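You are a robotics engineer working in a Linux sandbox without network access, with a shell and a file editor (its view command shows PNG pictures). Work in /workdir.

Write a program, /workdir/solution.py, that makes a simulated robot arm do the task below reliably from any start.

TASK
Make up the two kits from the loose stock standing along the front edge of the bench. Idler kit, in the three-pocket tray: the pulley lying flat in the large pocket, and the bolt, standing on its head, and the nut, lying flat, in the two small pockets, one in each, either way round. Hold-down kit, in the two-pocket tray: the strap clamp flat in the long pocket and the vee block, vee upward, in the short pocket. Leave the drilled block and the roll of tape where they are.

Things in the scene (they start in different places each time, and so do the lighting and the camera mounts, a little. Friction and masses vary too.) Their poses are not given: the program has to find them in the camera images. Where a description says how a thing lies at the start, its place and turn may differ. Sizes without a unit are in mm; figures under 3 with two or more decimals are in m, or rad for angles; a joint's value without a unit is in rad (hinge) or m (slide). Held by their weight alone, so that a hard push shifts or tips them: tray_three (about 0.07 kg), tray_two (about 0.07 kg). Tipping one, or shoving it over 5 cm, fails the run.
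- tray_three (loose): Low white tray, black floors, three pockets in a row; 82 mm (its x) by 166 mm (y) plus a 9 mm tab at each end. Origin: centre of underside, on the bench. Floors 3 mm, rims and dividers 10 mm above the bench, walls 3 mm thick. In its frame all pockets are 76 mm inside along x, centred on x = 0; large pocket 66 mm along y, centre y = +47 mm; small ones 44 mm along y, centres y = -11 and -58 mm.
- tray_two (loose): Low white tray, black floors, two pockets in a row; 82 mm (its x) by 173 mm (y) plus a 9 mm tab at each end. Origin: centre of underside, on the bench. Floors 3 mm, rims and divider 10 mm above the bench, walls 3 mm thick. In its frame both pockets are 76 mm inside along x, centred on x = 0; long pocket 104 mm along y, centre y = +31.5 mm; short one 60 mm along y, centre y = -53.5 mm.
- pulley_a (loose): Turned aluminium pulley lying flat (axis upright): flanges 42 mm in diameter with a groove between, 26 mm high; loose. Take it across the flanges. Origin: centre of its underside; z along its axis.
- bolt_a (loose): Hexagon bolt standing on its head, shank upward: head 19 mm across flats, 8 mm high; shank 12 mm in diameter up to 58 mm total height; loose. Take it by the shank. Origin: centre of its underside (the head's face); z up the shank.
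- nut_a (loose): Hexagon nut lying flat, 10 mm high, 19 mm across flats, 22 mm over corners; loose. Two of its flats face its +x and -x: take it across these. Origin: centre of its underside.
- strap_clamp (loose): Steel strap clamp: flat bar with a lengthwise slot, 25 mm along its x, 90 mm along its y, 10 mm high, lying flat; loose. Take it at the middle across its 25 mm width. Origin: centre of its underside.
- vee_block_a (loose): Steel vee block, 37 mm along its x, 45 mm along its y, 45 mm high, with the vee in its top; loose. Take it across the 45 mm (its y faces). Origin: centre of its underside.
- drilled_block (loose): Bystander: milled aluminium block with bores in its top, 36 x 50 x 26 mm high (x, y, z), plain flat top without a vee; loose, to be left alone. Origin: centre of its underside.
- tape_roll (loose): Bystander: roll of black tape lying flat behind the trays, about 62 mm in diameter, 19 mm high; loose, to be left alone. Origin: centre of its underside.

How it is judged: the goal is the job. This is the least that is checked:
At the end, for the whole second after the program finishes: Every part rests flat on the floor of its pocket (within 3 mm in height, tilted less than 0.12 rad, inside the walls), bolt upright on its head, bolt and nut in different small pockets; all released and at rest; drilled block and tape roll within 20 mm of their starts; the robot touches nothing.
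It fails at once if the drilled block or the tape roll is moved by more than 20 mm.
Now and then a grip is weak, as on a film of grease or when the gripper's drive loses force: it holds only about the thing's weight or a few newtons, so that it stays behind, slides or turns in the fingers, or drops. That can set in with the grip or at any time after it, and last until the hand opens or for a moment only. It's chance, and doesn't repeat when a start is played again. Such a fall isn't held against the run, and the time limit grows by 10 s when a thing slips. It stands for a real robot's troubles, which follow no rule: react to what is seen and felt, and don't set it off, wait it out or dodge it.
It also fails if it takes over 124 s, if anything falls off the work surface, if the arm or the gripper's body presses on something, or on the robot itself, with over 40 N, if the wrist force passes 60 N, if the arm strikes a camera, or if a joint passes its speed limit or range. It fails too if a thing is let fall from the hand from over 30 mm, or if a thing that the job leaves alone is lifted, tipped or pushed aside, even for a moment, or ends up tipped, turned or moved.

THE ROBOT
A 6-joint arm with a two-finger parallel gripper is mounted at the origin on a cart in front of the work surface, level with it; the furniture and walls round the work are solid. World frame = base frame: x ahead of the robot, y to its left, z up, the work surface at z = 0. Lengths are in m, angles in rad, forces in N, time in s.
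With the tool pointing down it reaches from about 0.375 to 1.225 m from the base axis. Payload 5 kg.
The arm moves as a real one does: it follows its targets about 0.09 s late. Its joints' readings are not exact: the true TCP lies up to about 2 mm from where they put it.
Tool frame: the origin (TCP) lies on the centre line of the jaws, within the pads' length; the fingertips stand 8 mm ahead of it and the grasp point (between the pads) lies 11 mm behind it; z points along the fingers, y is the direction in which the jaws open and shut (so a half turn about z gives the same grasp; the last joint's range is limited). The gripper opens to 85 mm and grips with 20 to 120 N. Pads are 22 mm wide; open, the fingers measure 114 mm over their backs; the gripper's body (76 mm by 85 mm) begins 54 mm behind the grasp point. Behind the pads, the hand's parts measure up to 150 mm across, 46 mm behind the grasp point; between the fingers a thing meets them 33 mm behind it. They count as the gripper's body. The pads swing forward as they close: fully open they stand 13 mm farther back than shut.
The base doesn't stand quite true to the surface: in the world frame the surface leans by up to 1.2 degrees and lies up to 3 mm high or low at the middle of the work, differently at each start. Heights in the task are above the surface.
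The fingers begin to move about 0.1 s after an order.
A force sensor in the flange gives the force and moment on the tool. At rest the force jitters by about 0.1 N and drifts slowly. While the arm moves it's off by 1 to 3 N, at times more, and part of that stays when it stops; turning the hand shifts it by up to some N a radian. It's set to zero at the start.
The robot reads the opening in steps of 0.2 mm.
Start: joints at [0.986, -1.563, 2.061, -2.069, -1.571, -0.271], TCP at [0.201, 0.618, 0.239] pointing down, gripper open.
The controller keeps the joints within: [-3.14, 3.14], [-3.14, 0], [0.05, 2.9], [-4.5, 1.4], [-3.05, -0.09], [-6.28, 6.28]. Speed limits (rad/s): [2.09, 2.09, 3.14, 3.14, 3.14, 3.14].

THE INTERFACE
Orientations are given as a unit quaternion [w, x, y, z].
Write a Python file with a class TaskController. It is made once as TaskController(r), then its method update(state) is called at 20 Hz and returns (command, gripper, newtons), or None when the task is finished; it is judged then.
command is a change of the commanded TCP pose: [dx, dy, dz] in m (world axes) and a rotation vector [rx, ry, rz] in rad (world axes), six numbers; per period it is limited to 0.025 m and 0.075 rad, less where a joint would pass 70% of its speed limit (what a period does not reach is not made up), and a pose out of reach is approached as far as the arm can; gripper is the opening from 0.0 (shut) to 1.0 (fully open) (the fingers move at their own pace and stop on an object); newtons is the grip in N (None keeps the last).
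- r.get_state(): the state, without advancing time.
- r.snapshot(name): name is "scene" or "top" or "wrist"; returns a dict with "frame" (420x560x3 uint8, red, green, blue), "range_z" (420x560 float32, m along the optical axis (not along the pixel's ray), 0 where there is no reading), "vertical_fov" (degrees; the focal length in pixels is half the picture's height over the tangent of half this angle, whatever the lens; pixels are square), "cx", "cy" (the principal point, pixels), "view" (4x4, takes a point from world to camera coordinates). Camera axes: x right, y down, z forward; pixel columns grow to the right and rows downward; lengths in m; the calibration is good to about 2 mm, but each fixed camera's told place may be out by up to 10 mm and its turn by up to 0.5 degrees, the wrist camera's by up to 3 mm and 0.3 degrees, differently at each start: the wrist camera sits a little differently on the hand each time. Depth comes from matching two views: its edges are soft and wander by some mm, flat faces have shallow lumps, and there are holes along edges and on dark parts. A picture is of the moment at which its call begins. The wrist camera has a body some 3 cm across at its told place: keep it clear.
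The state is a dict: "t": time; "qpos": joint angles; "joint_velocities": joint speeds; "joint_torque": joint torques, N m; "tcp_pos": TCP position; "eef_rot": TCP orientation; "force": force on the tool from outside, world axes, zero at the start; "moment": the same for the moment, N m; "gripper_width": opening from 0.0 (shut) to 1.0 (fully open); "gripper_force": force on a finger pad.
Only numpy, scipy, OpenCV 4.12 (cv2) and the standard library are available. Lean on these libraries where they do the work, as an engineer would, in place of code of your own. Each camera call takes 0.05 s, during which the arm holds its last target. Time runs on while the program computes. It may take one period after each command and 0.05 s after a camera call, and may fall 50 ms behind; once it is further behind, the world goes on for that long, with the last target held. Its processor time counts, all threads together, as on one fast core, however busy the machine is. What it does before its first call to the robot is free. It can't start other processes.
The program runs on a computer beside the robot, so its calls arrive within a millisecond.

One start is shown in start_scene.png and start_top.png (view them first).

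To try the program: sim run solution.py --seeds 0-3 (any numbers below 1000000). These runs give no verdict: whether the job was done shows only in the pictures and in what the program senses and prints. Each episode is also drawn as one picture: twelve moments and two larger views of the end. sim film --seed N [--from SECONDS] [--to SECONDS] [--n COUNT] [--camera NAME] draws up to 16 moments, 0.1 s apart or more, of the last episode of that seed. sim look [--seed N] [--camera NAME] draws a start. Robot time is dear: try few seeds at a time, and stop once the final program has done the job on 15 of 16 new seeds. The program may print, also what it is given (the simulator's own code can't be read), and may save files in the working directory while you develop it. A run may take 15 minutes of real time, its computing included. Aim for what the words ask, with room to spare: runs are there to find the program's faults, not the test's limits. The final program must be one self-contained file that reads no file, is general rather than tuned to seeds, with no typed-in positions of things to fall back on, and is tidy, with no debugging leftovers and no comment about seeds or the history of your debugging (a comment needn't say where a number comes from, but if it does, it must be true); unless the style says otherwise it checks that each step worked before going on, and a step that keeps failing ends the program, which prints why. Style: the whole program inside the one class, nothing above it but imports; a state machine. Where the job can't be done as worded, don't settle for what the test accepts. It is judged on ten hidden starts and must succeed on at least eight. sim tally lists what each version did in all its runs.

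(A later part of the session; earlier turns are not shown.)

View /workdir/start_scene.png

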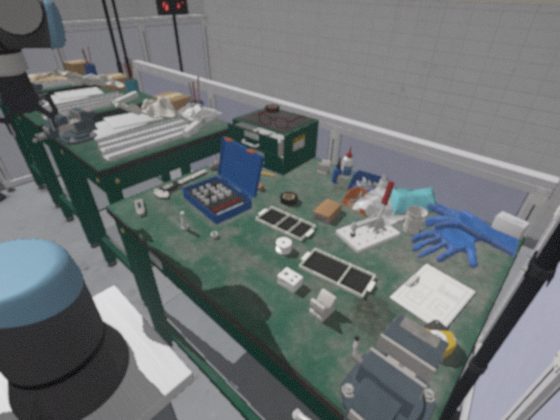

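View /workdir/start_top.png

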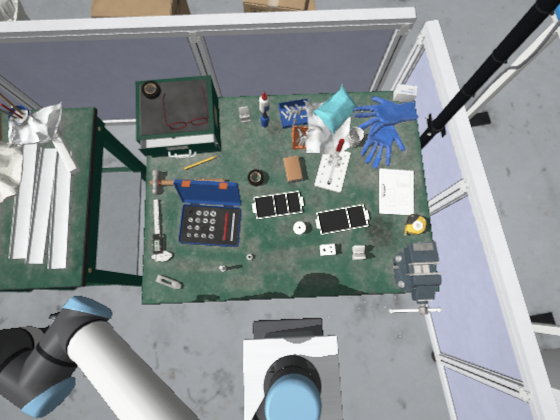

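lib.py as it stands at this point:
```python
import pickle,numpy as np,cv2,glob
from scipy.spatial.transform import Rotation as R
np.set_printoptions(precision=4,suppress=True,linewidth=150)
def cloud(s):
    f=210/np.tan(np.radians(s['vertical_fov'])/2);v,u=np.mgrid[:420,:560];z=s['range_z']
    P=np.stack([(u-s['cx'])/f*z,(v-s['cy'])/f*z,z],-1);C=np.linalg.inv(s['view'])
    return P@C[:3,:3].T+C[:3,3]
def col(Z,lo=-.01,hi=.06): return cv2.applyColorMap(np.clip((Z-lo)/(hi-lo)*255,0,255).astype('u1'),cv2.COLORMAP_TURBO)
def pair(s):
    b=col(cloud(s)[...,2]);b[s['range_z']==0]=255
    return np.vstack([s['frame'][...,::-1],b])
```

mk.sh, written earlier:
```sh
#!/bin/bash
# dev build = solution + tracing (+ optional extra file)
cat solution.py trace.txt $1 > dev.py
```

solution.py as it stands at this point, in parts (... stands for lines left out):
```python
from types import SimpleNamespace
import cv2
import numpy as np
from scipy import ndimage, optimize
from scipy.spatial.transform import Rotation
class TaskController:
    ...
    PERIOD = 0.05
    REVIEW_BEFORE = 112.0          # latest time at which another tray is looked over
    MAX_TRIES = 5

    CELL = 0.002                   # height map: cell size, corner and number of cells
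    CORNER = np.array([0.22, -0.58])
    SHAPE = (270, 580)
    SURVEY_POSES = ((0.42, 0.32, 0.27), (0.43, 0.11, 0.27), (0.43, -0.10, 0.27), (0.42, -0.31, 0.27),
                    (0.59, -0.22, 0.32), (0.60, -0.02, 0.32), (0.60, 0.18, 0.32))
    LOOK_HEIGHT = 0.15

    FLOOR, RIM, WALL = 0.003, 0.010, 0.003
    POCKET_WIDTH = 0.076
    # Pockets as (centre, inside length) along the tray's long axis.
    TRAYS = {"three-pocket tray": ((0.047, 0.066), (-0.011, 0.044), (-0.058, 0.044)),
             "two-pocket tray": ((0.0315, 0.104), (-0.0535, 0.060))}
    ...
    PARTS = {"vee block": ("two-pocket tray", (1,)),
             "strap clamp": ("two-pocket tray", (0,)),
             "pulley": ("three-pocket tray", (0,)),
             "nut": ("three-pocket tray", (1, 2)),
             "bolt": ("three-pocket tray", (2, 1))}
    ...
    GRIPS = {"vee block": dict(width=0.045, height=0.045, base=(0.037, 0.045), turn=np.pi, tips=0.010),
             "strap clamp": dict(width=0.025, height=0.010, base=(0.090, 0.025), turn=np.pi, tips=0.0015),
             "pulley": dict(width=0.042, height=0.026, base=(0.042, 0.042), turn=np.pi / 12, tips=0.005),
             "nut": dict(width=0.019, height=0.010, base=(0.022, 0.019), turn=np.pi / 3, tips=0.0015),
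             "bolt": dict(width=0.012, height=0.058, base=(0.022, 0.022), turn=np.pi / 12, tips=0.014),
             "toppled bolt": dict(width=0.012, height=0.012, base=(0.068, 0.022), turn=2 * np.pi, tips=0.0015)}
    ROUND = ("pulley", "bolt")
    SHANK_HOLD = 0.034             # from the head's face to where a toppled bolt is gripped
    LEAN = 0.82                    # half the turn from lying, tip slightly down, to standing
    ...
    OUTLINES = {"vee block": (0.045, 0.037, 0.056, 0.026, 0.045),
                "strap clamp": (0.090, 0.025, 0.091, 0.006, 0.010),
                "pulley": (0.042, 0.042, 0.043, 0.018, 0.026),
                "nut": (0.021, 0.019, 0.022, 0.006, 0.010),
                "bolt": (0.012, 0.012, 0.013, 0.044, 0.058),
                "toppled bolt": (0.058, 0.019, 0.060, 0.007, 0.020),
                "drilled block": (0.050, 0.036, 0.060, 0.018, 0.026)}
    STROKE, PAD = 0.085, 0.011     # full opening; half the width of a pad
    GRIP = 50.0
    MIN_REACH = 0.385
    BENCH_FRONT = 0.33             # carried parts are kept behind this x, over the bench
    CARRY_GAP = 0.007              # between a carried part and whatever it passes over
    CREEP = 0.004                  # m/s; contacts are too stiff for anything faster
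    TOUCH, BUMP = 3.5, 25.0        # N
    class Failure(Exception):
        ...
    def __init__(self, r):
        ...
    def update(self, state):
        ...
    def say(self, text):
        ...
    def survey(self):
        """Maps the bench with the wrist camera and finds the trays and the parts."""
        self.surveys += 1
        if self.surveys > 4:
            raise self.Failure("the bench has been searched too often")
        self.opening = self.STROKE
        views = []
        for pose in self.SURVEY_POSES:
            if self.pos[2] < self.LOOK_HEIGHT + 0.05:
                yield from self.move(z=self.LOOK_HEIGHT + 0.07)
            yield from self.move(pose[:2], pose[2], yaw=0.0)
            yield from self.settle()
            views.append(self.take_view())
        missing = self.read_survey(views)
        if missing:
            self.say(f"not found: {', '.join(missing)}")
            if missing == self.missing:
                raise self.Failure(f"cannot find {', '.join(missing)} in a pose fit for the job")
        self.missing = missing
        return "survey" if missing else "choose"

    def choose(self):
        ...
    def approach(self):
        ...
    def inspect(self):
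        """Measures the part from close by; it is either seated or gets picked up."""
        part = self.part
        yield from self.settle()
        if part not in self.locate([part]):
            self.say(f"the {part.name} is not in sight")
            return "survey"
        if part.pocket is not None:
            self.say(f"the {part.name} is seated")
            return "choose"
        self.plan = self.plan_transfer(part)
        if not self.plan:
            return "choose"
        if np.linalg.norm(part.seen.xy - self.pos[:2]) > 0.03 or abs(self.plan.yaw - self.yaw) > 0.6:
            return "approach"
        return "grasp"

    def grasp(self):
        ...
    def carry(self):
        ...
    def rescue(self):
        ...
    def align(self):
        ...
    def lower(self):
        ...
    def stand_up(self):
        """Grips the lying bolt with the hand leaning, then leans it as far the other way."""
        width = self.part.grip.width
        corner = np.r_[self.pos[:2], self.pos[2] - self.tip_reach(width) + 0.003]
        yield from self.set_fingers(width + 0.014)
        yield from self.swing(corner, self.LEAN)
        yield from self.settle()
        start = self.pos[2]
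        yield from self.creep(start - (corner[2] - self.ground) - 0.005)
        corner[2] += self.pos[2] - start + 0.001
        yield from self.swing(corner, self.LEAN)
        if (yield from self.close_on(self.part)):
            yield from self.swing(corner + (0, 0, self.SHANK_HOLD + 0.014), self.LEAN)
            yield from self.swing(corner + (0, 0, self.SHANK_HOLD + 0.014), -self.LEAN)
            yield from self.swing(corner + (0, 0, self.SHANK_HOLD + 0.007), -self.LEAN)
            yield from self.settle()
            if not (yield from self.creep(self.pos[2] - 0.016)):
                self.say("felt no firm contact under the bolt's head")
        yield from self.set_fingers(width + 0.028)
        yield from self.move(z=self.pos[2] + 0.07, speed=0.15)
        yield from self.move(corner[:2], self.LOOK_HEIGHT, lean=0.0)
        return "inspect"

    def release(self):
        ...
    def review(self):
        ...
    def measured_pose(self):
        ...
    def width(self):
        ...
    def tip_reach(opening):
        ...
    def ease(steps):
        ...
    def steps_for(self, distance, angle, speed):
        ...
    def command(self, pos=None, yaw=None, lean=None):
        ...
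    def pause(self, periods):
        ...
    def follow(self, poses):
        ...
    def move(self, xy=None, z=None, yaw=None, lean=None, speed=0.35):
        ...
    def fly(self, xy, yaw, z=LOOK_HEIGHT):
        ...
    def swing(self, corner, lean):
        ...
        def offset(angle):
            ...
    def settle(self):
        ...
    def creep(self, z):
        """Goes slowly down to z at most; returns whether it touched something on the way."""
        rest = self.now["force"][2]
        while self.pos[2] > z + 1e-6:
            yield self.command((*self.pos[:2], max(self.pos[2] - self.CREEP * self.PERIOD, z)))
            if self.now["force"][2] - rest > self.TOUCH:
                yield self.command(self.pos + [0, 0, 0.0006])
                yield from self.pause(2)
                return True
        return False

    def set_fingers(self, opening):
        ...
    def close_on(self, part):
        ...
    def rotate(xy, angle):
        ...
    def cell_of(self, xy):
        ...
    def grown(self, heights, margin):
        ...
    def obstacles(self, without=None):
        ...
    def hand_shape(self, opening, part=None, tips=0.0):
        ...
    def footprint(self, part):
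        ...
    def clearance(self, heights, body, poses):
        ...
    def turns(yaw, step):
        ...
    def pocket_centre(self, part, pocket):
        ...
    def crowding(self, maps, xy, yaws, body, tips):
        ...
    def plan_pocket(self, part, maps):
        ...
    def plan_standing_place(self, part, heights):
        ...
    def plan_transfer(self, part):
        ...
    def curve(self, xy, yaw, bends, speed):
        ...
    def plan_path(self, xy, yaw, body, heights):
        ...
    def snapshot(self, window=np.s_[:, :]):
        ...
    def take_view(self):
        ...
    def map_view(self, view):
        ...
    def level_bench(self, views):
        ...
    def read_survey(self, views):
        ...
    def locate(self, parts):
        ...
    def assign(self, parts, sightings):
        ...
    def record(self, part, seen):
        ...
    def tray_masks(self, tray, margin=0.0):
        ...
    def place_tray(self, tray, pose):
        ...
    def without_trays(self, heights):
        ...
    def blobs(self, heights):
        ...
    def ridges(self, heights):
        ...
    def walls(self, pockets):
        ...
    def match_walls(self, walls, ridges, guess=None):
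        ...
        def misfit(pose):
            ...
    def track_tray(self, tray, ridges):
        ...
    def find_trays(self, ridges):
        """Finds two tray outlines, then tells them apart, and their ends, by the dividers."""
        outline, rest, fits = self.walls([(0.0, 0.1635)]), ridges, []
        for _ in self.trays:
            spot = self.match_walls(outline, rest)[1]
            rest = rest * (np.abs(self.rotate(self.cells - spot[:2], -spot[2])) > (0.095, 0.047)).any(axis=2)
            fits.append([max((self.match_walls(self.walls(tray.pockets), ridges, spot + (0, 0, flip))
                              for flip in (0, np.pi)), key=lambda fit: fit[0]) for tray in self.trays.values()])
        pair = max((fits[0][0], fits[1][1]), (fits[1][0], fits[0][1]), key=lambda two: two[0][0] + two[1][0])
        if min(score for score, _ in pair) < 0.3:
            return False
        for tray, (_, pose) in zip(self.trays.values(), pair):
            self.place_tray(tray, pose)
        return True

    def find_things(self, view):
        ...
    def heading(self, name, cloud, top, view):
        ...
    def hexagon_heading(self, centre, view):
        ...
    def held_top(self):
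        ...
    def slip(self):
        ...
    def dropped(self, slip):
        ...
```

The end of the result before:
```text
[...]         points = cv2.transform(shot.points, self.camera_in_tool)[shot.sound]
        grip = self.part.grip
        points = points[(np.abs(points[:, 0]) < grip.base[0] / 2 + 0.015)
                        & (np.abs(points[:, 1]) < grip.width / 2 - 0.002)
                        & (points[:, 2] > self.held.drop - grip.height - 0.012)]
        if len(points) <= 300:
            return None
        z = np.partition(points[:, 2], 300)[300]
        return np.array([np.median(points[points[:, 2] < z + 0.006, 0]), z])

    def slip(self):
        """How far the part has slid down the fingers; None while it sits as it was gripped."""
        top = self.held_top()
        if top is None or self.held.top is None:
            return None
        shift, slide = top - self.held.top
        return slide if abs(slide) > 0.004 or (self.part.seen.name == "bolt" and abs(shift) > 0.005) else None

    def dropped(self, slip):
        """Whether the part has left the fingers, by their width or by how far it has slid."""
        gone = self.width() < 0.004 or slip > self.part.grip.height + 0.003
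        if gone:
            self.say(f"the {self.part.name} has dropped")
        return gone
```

```bash
cd /workdir; python3 - <<'E'
s=open('/workdir/solution.py').read()
def rep(a,b):
    global s
    assert s.count(a)==1,(s.count(a),a)
    s=s.replace(a,b)
rep('''        while self.pos[2] > z + 1e-6:
            yield self.command((*self.pos[:2], max(self.pos[2] - self.CREEP * self.PERIOD, z)))
''','''        steps = np.arange(self.pos[2], z, -self.CREEP * self.PERIOD)[1:]
        for height in np.r_[steps, [min(z, self.pos[2])] * 3]:       # the arm arrives late
            yield self.command((*self.pos[:2], height))
''')
rep('''        if part not in self.locate([part]):
            self.say(f"the {part.name} is not in sight")
            return "survey"
''','''        if not self.locate([part]):
            self.opening = self.STROKE
            yield from self.move(z=self.pos[2] + 0.09, speed=0.2)
            yield from self.settle()
            if not self.locate([part]):
                self.say(f"the {part.name} is not in sight")
                return "survey"
''')
rep('''        yield from self.creep(start - (corner[2] - self.ground) - 0.005)
''','''        yield from self.creep(start - corner[2] + self.ground - 0.005)
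''')
rep('''        outline, rest, fits = self.walls([(0.0, 0.1635)]), ridges, []
''','''        inside = np.mean([2 * tray.pockets[0][0] + tray.pockets[0][1] for tray in self.trays.values()])
        outline, rest, fits = self.walls([(0.0, inside)]), ridges, []
''')
rep('''        for pose in self.SURVEY_POSES:
            if self.pos[2] < self.LOOK_HEIGHT + 0.05:
                yield from self.move(z=self.LOOK_HEIGHT + 0.07)
''','''        if self.pos[2] < self.LOOK_HEIGHT + 0.07:
            yield from self.move(z=self.LOOK_HEIGHT + 0.07)
        for pose in self.SURVEY_POSES:
''')
rep("    SURVEY_POSES = (","    # TCP positions from which the wrist camera covers the front half of the bench.\n    SURVEY_POSES = (")
open('/workdir/solution.py','w').write(s)
E
rm -f d/e*; sim run solution.py --seeds 100-103
```

```text
seed 100: ran (74.24 s, 0.49 s of it while the program computed)
  peaks (forces smoothed over 0.04 s; joint_speed as a share of its limit): {'wrist_N': 16.03, 'joint_speed': 0.43}
  printed:
    [ 20.5 s] the vee block is seated
    [ 34.6 s] the strap clamp is seated
    [ 48.5 s] the pulley is seated
    [ 60.5 s] the nut is seated
    [ 70.8 s] the bolt is seated
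    [ 72.9 s] both kits are made up
seed 101: ran (78.43 s, 0.38 s of it while the program computed)
  peaks (forces smoothed over 0.04 s; joint_speed as a share of its limit): {'wrist_N': 22.42, 'joint_speed': 0.53}
  printed:
    [ 21.9 s] the vee block is seated
    [ 37.5 s] the strap clamp is seated
    [ 47.1 s] the pulley is seated
    [ 63.8 s] the nut is seated
    [ 75.1 s] the bolt is seated
    [ 77.1 s] both kits are made up
seed 102: ran (71.82 s, 0.42 s of it while the program computed)
  peaks (forces smoothed over 0.04 s; joint_speed as a share of its limit): {'wrist_N': 14.55, 'joint_speed': 0.58}
  printed:
    [ 20.4 s] the vee block is seated
    [ 33.5 s] the strap clamp is seated
    [ 46.8 s] the pulley is seated
    [ 57.8 s] the nut is seated
    [ 68.2 s] the bolt is seated
    [ 70.5 s] both kits are made up
seed 103: ran (83.89 s, 0.44 s of it while the program computed)
  peaks (forces smoothed over 0.04 s; joint_speed as a share of its limit): {'wrist_N': 24.06, 'joint_speed': 0.47}
  printed:
    [ 20.5 s] the vee block is seated
    [ 32.4 s] the pulley is seated
    [ 49.7 s] the nut is seated
    [ 65.8 s] the bolt is seated
    [ 80.6 s] the strap clamp is seated
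    [ 82.5 s] both kits are made up
seed 100 drawn, picture: /workdir/pics/film_18_100.png
seed 101 drawn, picture: /workdir/pics/film_18_101.png
seed 102 drawn, picture: /workdir/pics/film_18_102.png
seed 103 drawn, picture: /workdir/pics/film_18_103.png
4 run
```

```bash
cd /workdir; sim run solution.py --seeds 104-109 | grep -v -E "is seated|printed|drawn"
cat > mont.py <<'E'
import cv2,numpy as np,glob,sys
T=[]
for s in sys.argv[1:]:
    im=cv2.imread(sorted(glob.glob(f'pics/film_*_{s}.png'),key=lambda f:int(f.split('_')[1]))[-1])
    w=cv2.resize(im[675:,:600],(440,330),interpolation=cv2.INTER_AREA);t=cv2.resize(im[820:1000,770:1040],(495,330),interpolation=cv2.INTER_CUBIC)
    p=np.hstack([w,t]);cv2.putText(p,s,(445,25),0,.8,(0,255,255),2);T.append(p)
if len(T)%2:T.append(T[0]*0)
cv2.imwrite('m.png',np.vstack([np.hstack(T[i:i+2]) for i in range(0,len(T),2)]))
E
python3 mont.py $(seq 100 109)
```

View /workdir/m.png

```text
seed 104: ran (75.93 s, 0.58 s of it while the program computed)
  peaks (forces smoothed over 0.04 s; joint_speed as a share of its limit): {'wrist_N': 20.96, 'joint_speed': 0.39}
    [ 74.6 s] both kits are made up
seed 105: ran (80.2 s, 0.6 s of it while the program computed)
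  peaks (forces smoothed over 0.04 s; joint_speed as a share of its limit): {'wrist_N': 24.47, 'joint_speed': 0.45}
    [ 53.5 s] the nut has dropped
    [ 78.8 s] both kits are made up
seed 106: ran (80.07 s, 0.52 s of it while the program computed)
  peaks (forces smoothed over 0.04 s; joint_speed as a share of its limit): {'wrist_N': 21.41, 'joint_speed': 0.56}
    [ 78.7 s] both kits are made up
seed 107: ran (69.86 s, 0.46 s of it while the program computed)
  peaks (forces smoothed over 0.04 s; joint_speed as a share of its limit): {'wrist_N': 20.5, 'joint_speed': 0.55}
    [ 68.5 s] both kits are made up
seed 108: ran (72.0 s, 0.45 s of it while the program computed)
  peaks (forces smoothed over 0.04 s; joint_speed as a share of its limit): {'wrist_N': 22.7, 'joint_speed': 0.59}
    [ 70.7 s] both kits are made up
seed 109: ran (64.58 s, 0.47 s of it while the program computed)
  peaks (forces smoothed over 0.04 s; joint_speed as a share of its limit): {'wrist_N': 32.82, 'joint_speed': 0.44}
    [ 61.9 s] felt no firm contact under the bolt
    [ 63.3 s] giving up in state 'choose': no room for the hand at the nut or at its pocket
6 run
```

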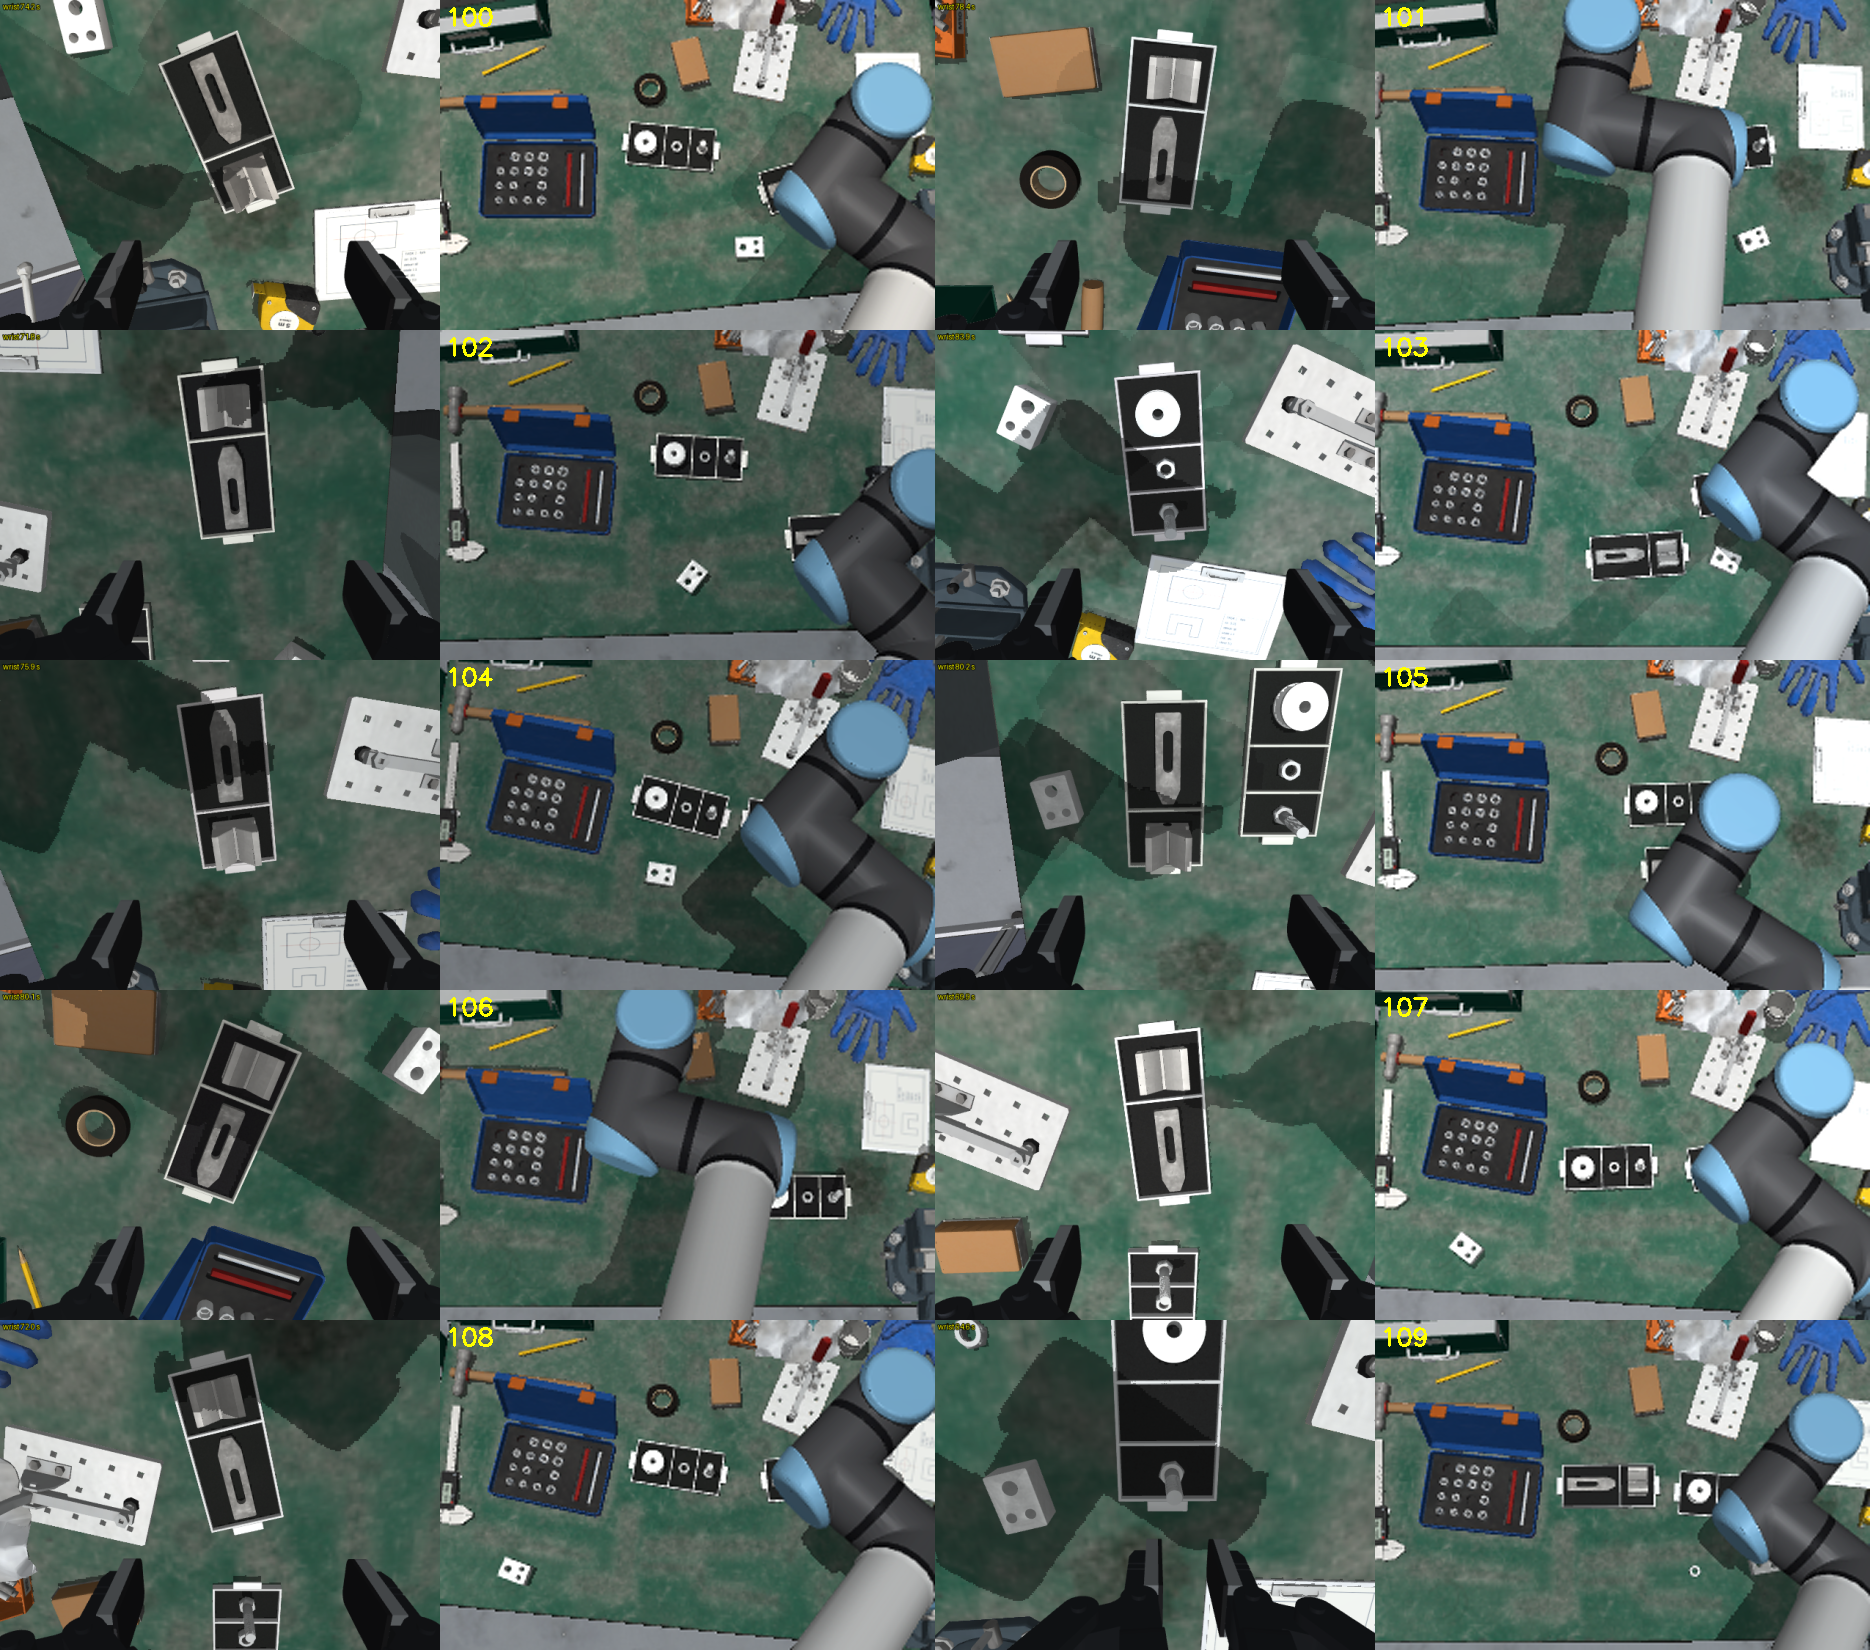

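```bash
cd /workdir; cat > dump.txt <<'E'

Traced = TaskController
class TaskController(Traced):
    def choose(s):
        yield s.command()
        pickle.dump((s.spy.shots, s.log[:1]), open(f'/workdir/d/sv{time.time():.0f}.pkl','wb'))
        return 'done'
E
./mk.sh dump.txt; sim run dev.py --seeds 109 | head -5
cat > off2.py <<'E'
from lib import *
import solution,sys
class Rb:
    def get_state(s): return log[0][1]
    def snapshot(s,n): return s.shot
o,log=pickle.load(open(sorted(glob.glob('d/sv*'))[-1],'rb'))
r=Rb();c=solution.TaskController(r);V=[]
for s in o: r.shot=s;c.now=s['st'];V.append(c.take_view())
print(c.read_survey(V))
for i,v in enumerate(V):
    for s in c.find_things(v): print(i,s.name,s.xy,round(np.degrees(s.yaw)),round(s.top,4),round(s.doubt,4))
for p in c.parts: print(p.name,p.seen.xy,c.plan_transfer(p))
H=np.max([v.heights for v in V],0)
cv2.imwrite('m.png',cv2.resize(np.vstack([col(H[::-1,::-1]),col(c.obstacles()[::-1,::-1])]),None,fx=2.5,fy=2.5,interpolation=0))
E
python3 off2.py
```

View /workdir/m.png

```text
seed 109: ran (10.3 s, 0.45 s of it while the program computed)
  peaks (forces smoothed over 0.04 s; joint_speed as a share of its limit): {'wrist_N': 1.85, 'joint_speed': 0.39}
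  printed:
         survey@0.0 0.63 0.62 0.49 0.53 0.53 0.52 0.39 0.40 0.54 0.48 choose@8.4
         done@9.0
[]
0 pulley [0.4136 0.349 ] 0 0.0268 0.0073
0 bolt [0.4158 0.132 ] 0 0.0581 0.0097
1 bolt [0.4197 0.1293] 0 0.0577 0.0066
1 vee block [0.4539 0.0033] -170 0.0452 0.007
2 strap clamp [ 0.3263 -0.2642] 110 0.0108 0.0088
2 drilled block [ 0.4181 -0.2483] 0 0.0267 0.0069
2 nut [ 0.4065 -0.1237] 71 0.01 0.0038
2 vee block [0.4582 0.0019] -169 0.0454 0.0074
3 strap clamp [ 0.331  -0.2647] 112 0.0109 0.005
3 drilled block [ 0.4222 -0.2497] 0 0.0267 0.0059
3 nut [ 0.4111 -0.125 ] 72 0.0091 0.0073
4 strap clamp [ 0.3285 -0.2601] 112 0.0108 0.0103
4 nut [ 0.4063 -0.1227] 73 0.0095 0.0093
4 drilled block [ 0.4219 -0.2454] 0 0.0265 0.0088
4 vee block [0.4611 0.0044] -173 0.0444 0.0082
5 nut [ 0.4036 -0.1207] 73 0.0091 0.008
5 vee block [0.4572 0.0065] -172 0.0452 0.0056
6 bolt [0.4184 0.1345] 0 0.0578 0.0107
6 vee block [0.4536 0.0076] -172 0.0455 0.0106
vee block [0.4572 0.0065] namespace(cost=np.float64(1.1397378183985243), opening=0.069, yaw=np.float64(0.14607116330804892), tips=0.01, risk=np.float64(0.0), pocket=1, place=array([ 0.5634, -0.0215]), place_yaw=np.float64(1.5702365956245585))
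strap clamp [ 0.331  -0.2647] namespace(cost=np.float64(0.967284183291152), opening=0.049, yaw=np.float64(1.9488790552706956), tips=0.0015, risk=np.float64(0.0), pocket=0, place=array([0.5635, 0.0635]), place_yaw=np.float64(1.5702365956245585))
pulley [0.4136 0.349 ] namespace(cost=np.float64(1.3251055037818222), opening=0.066, yaw=np.float64(1.308996938995747), tips=0.005, risk=np.float64(0.0), pocket=0, place=array([ 0.5493, -0.1345]), place_yaw=np.float64(1.479515874280982))
nut [ 0.4065 -0.1237] namespace(cost=np.float64(2.564766952559545), opening=0.043, yaw=np.float64(1.237285584872745), tips=0.0015, risk=np.float64(0.0), pocket=1, place=array([ 0.544 , -0.1923]), place_yaw=np.float64(1.479515874280982))
bolt [0.4197 0.1293] namespace(cost=np.float64(0.19341023360787393), opening=0.036000000000000004, yaw=np.float64(1.308996938995747), tips=0.014, risk=np.float64(0.0), pocket=2, place=array([ 0.5397, -0.2391]), place_yaw=np.float64(1.2177164864818326))
```

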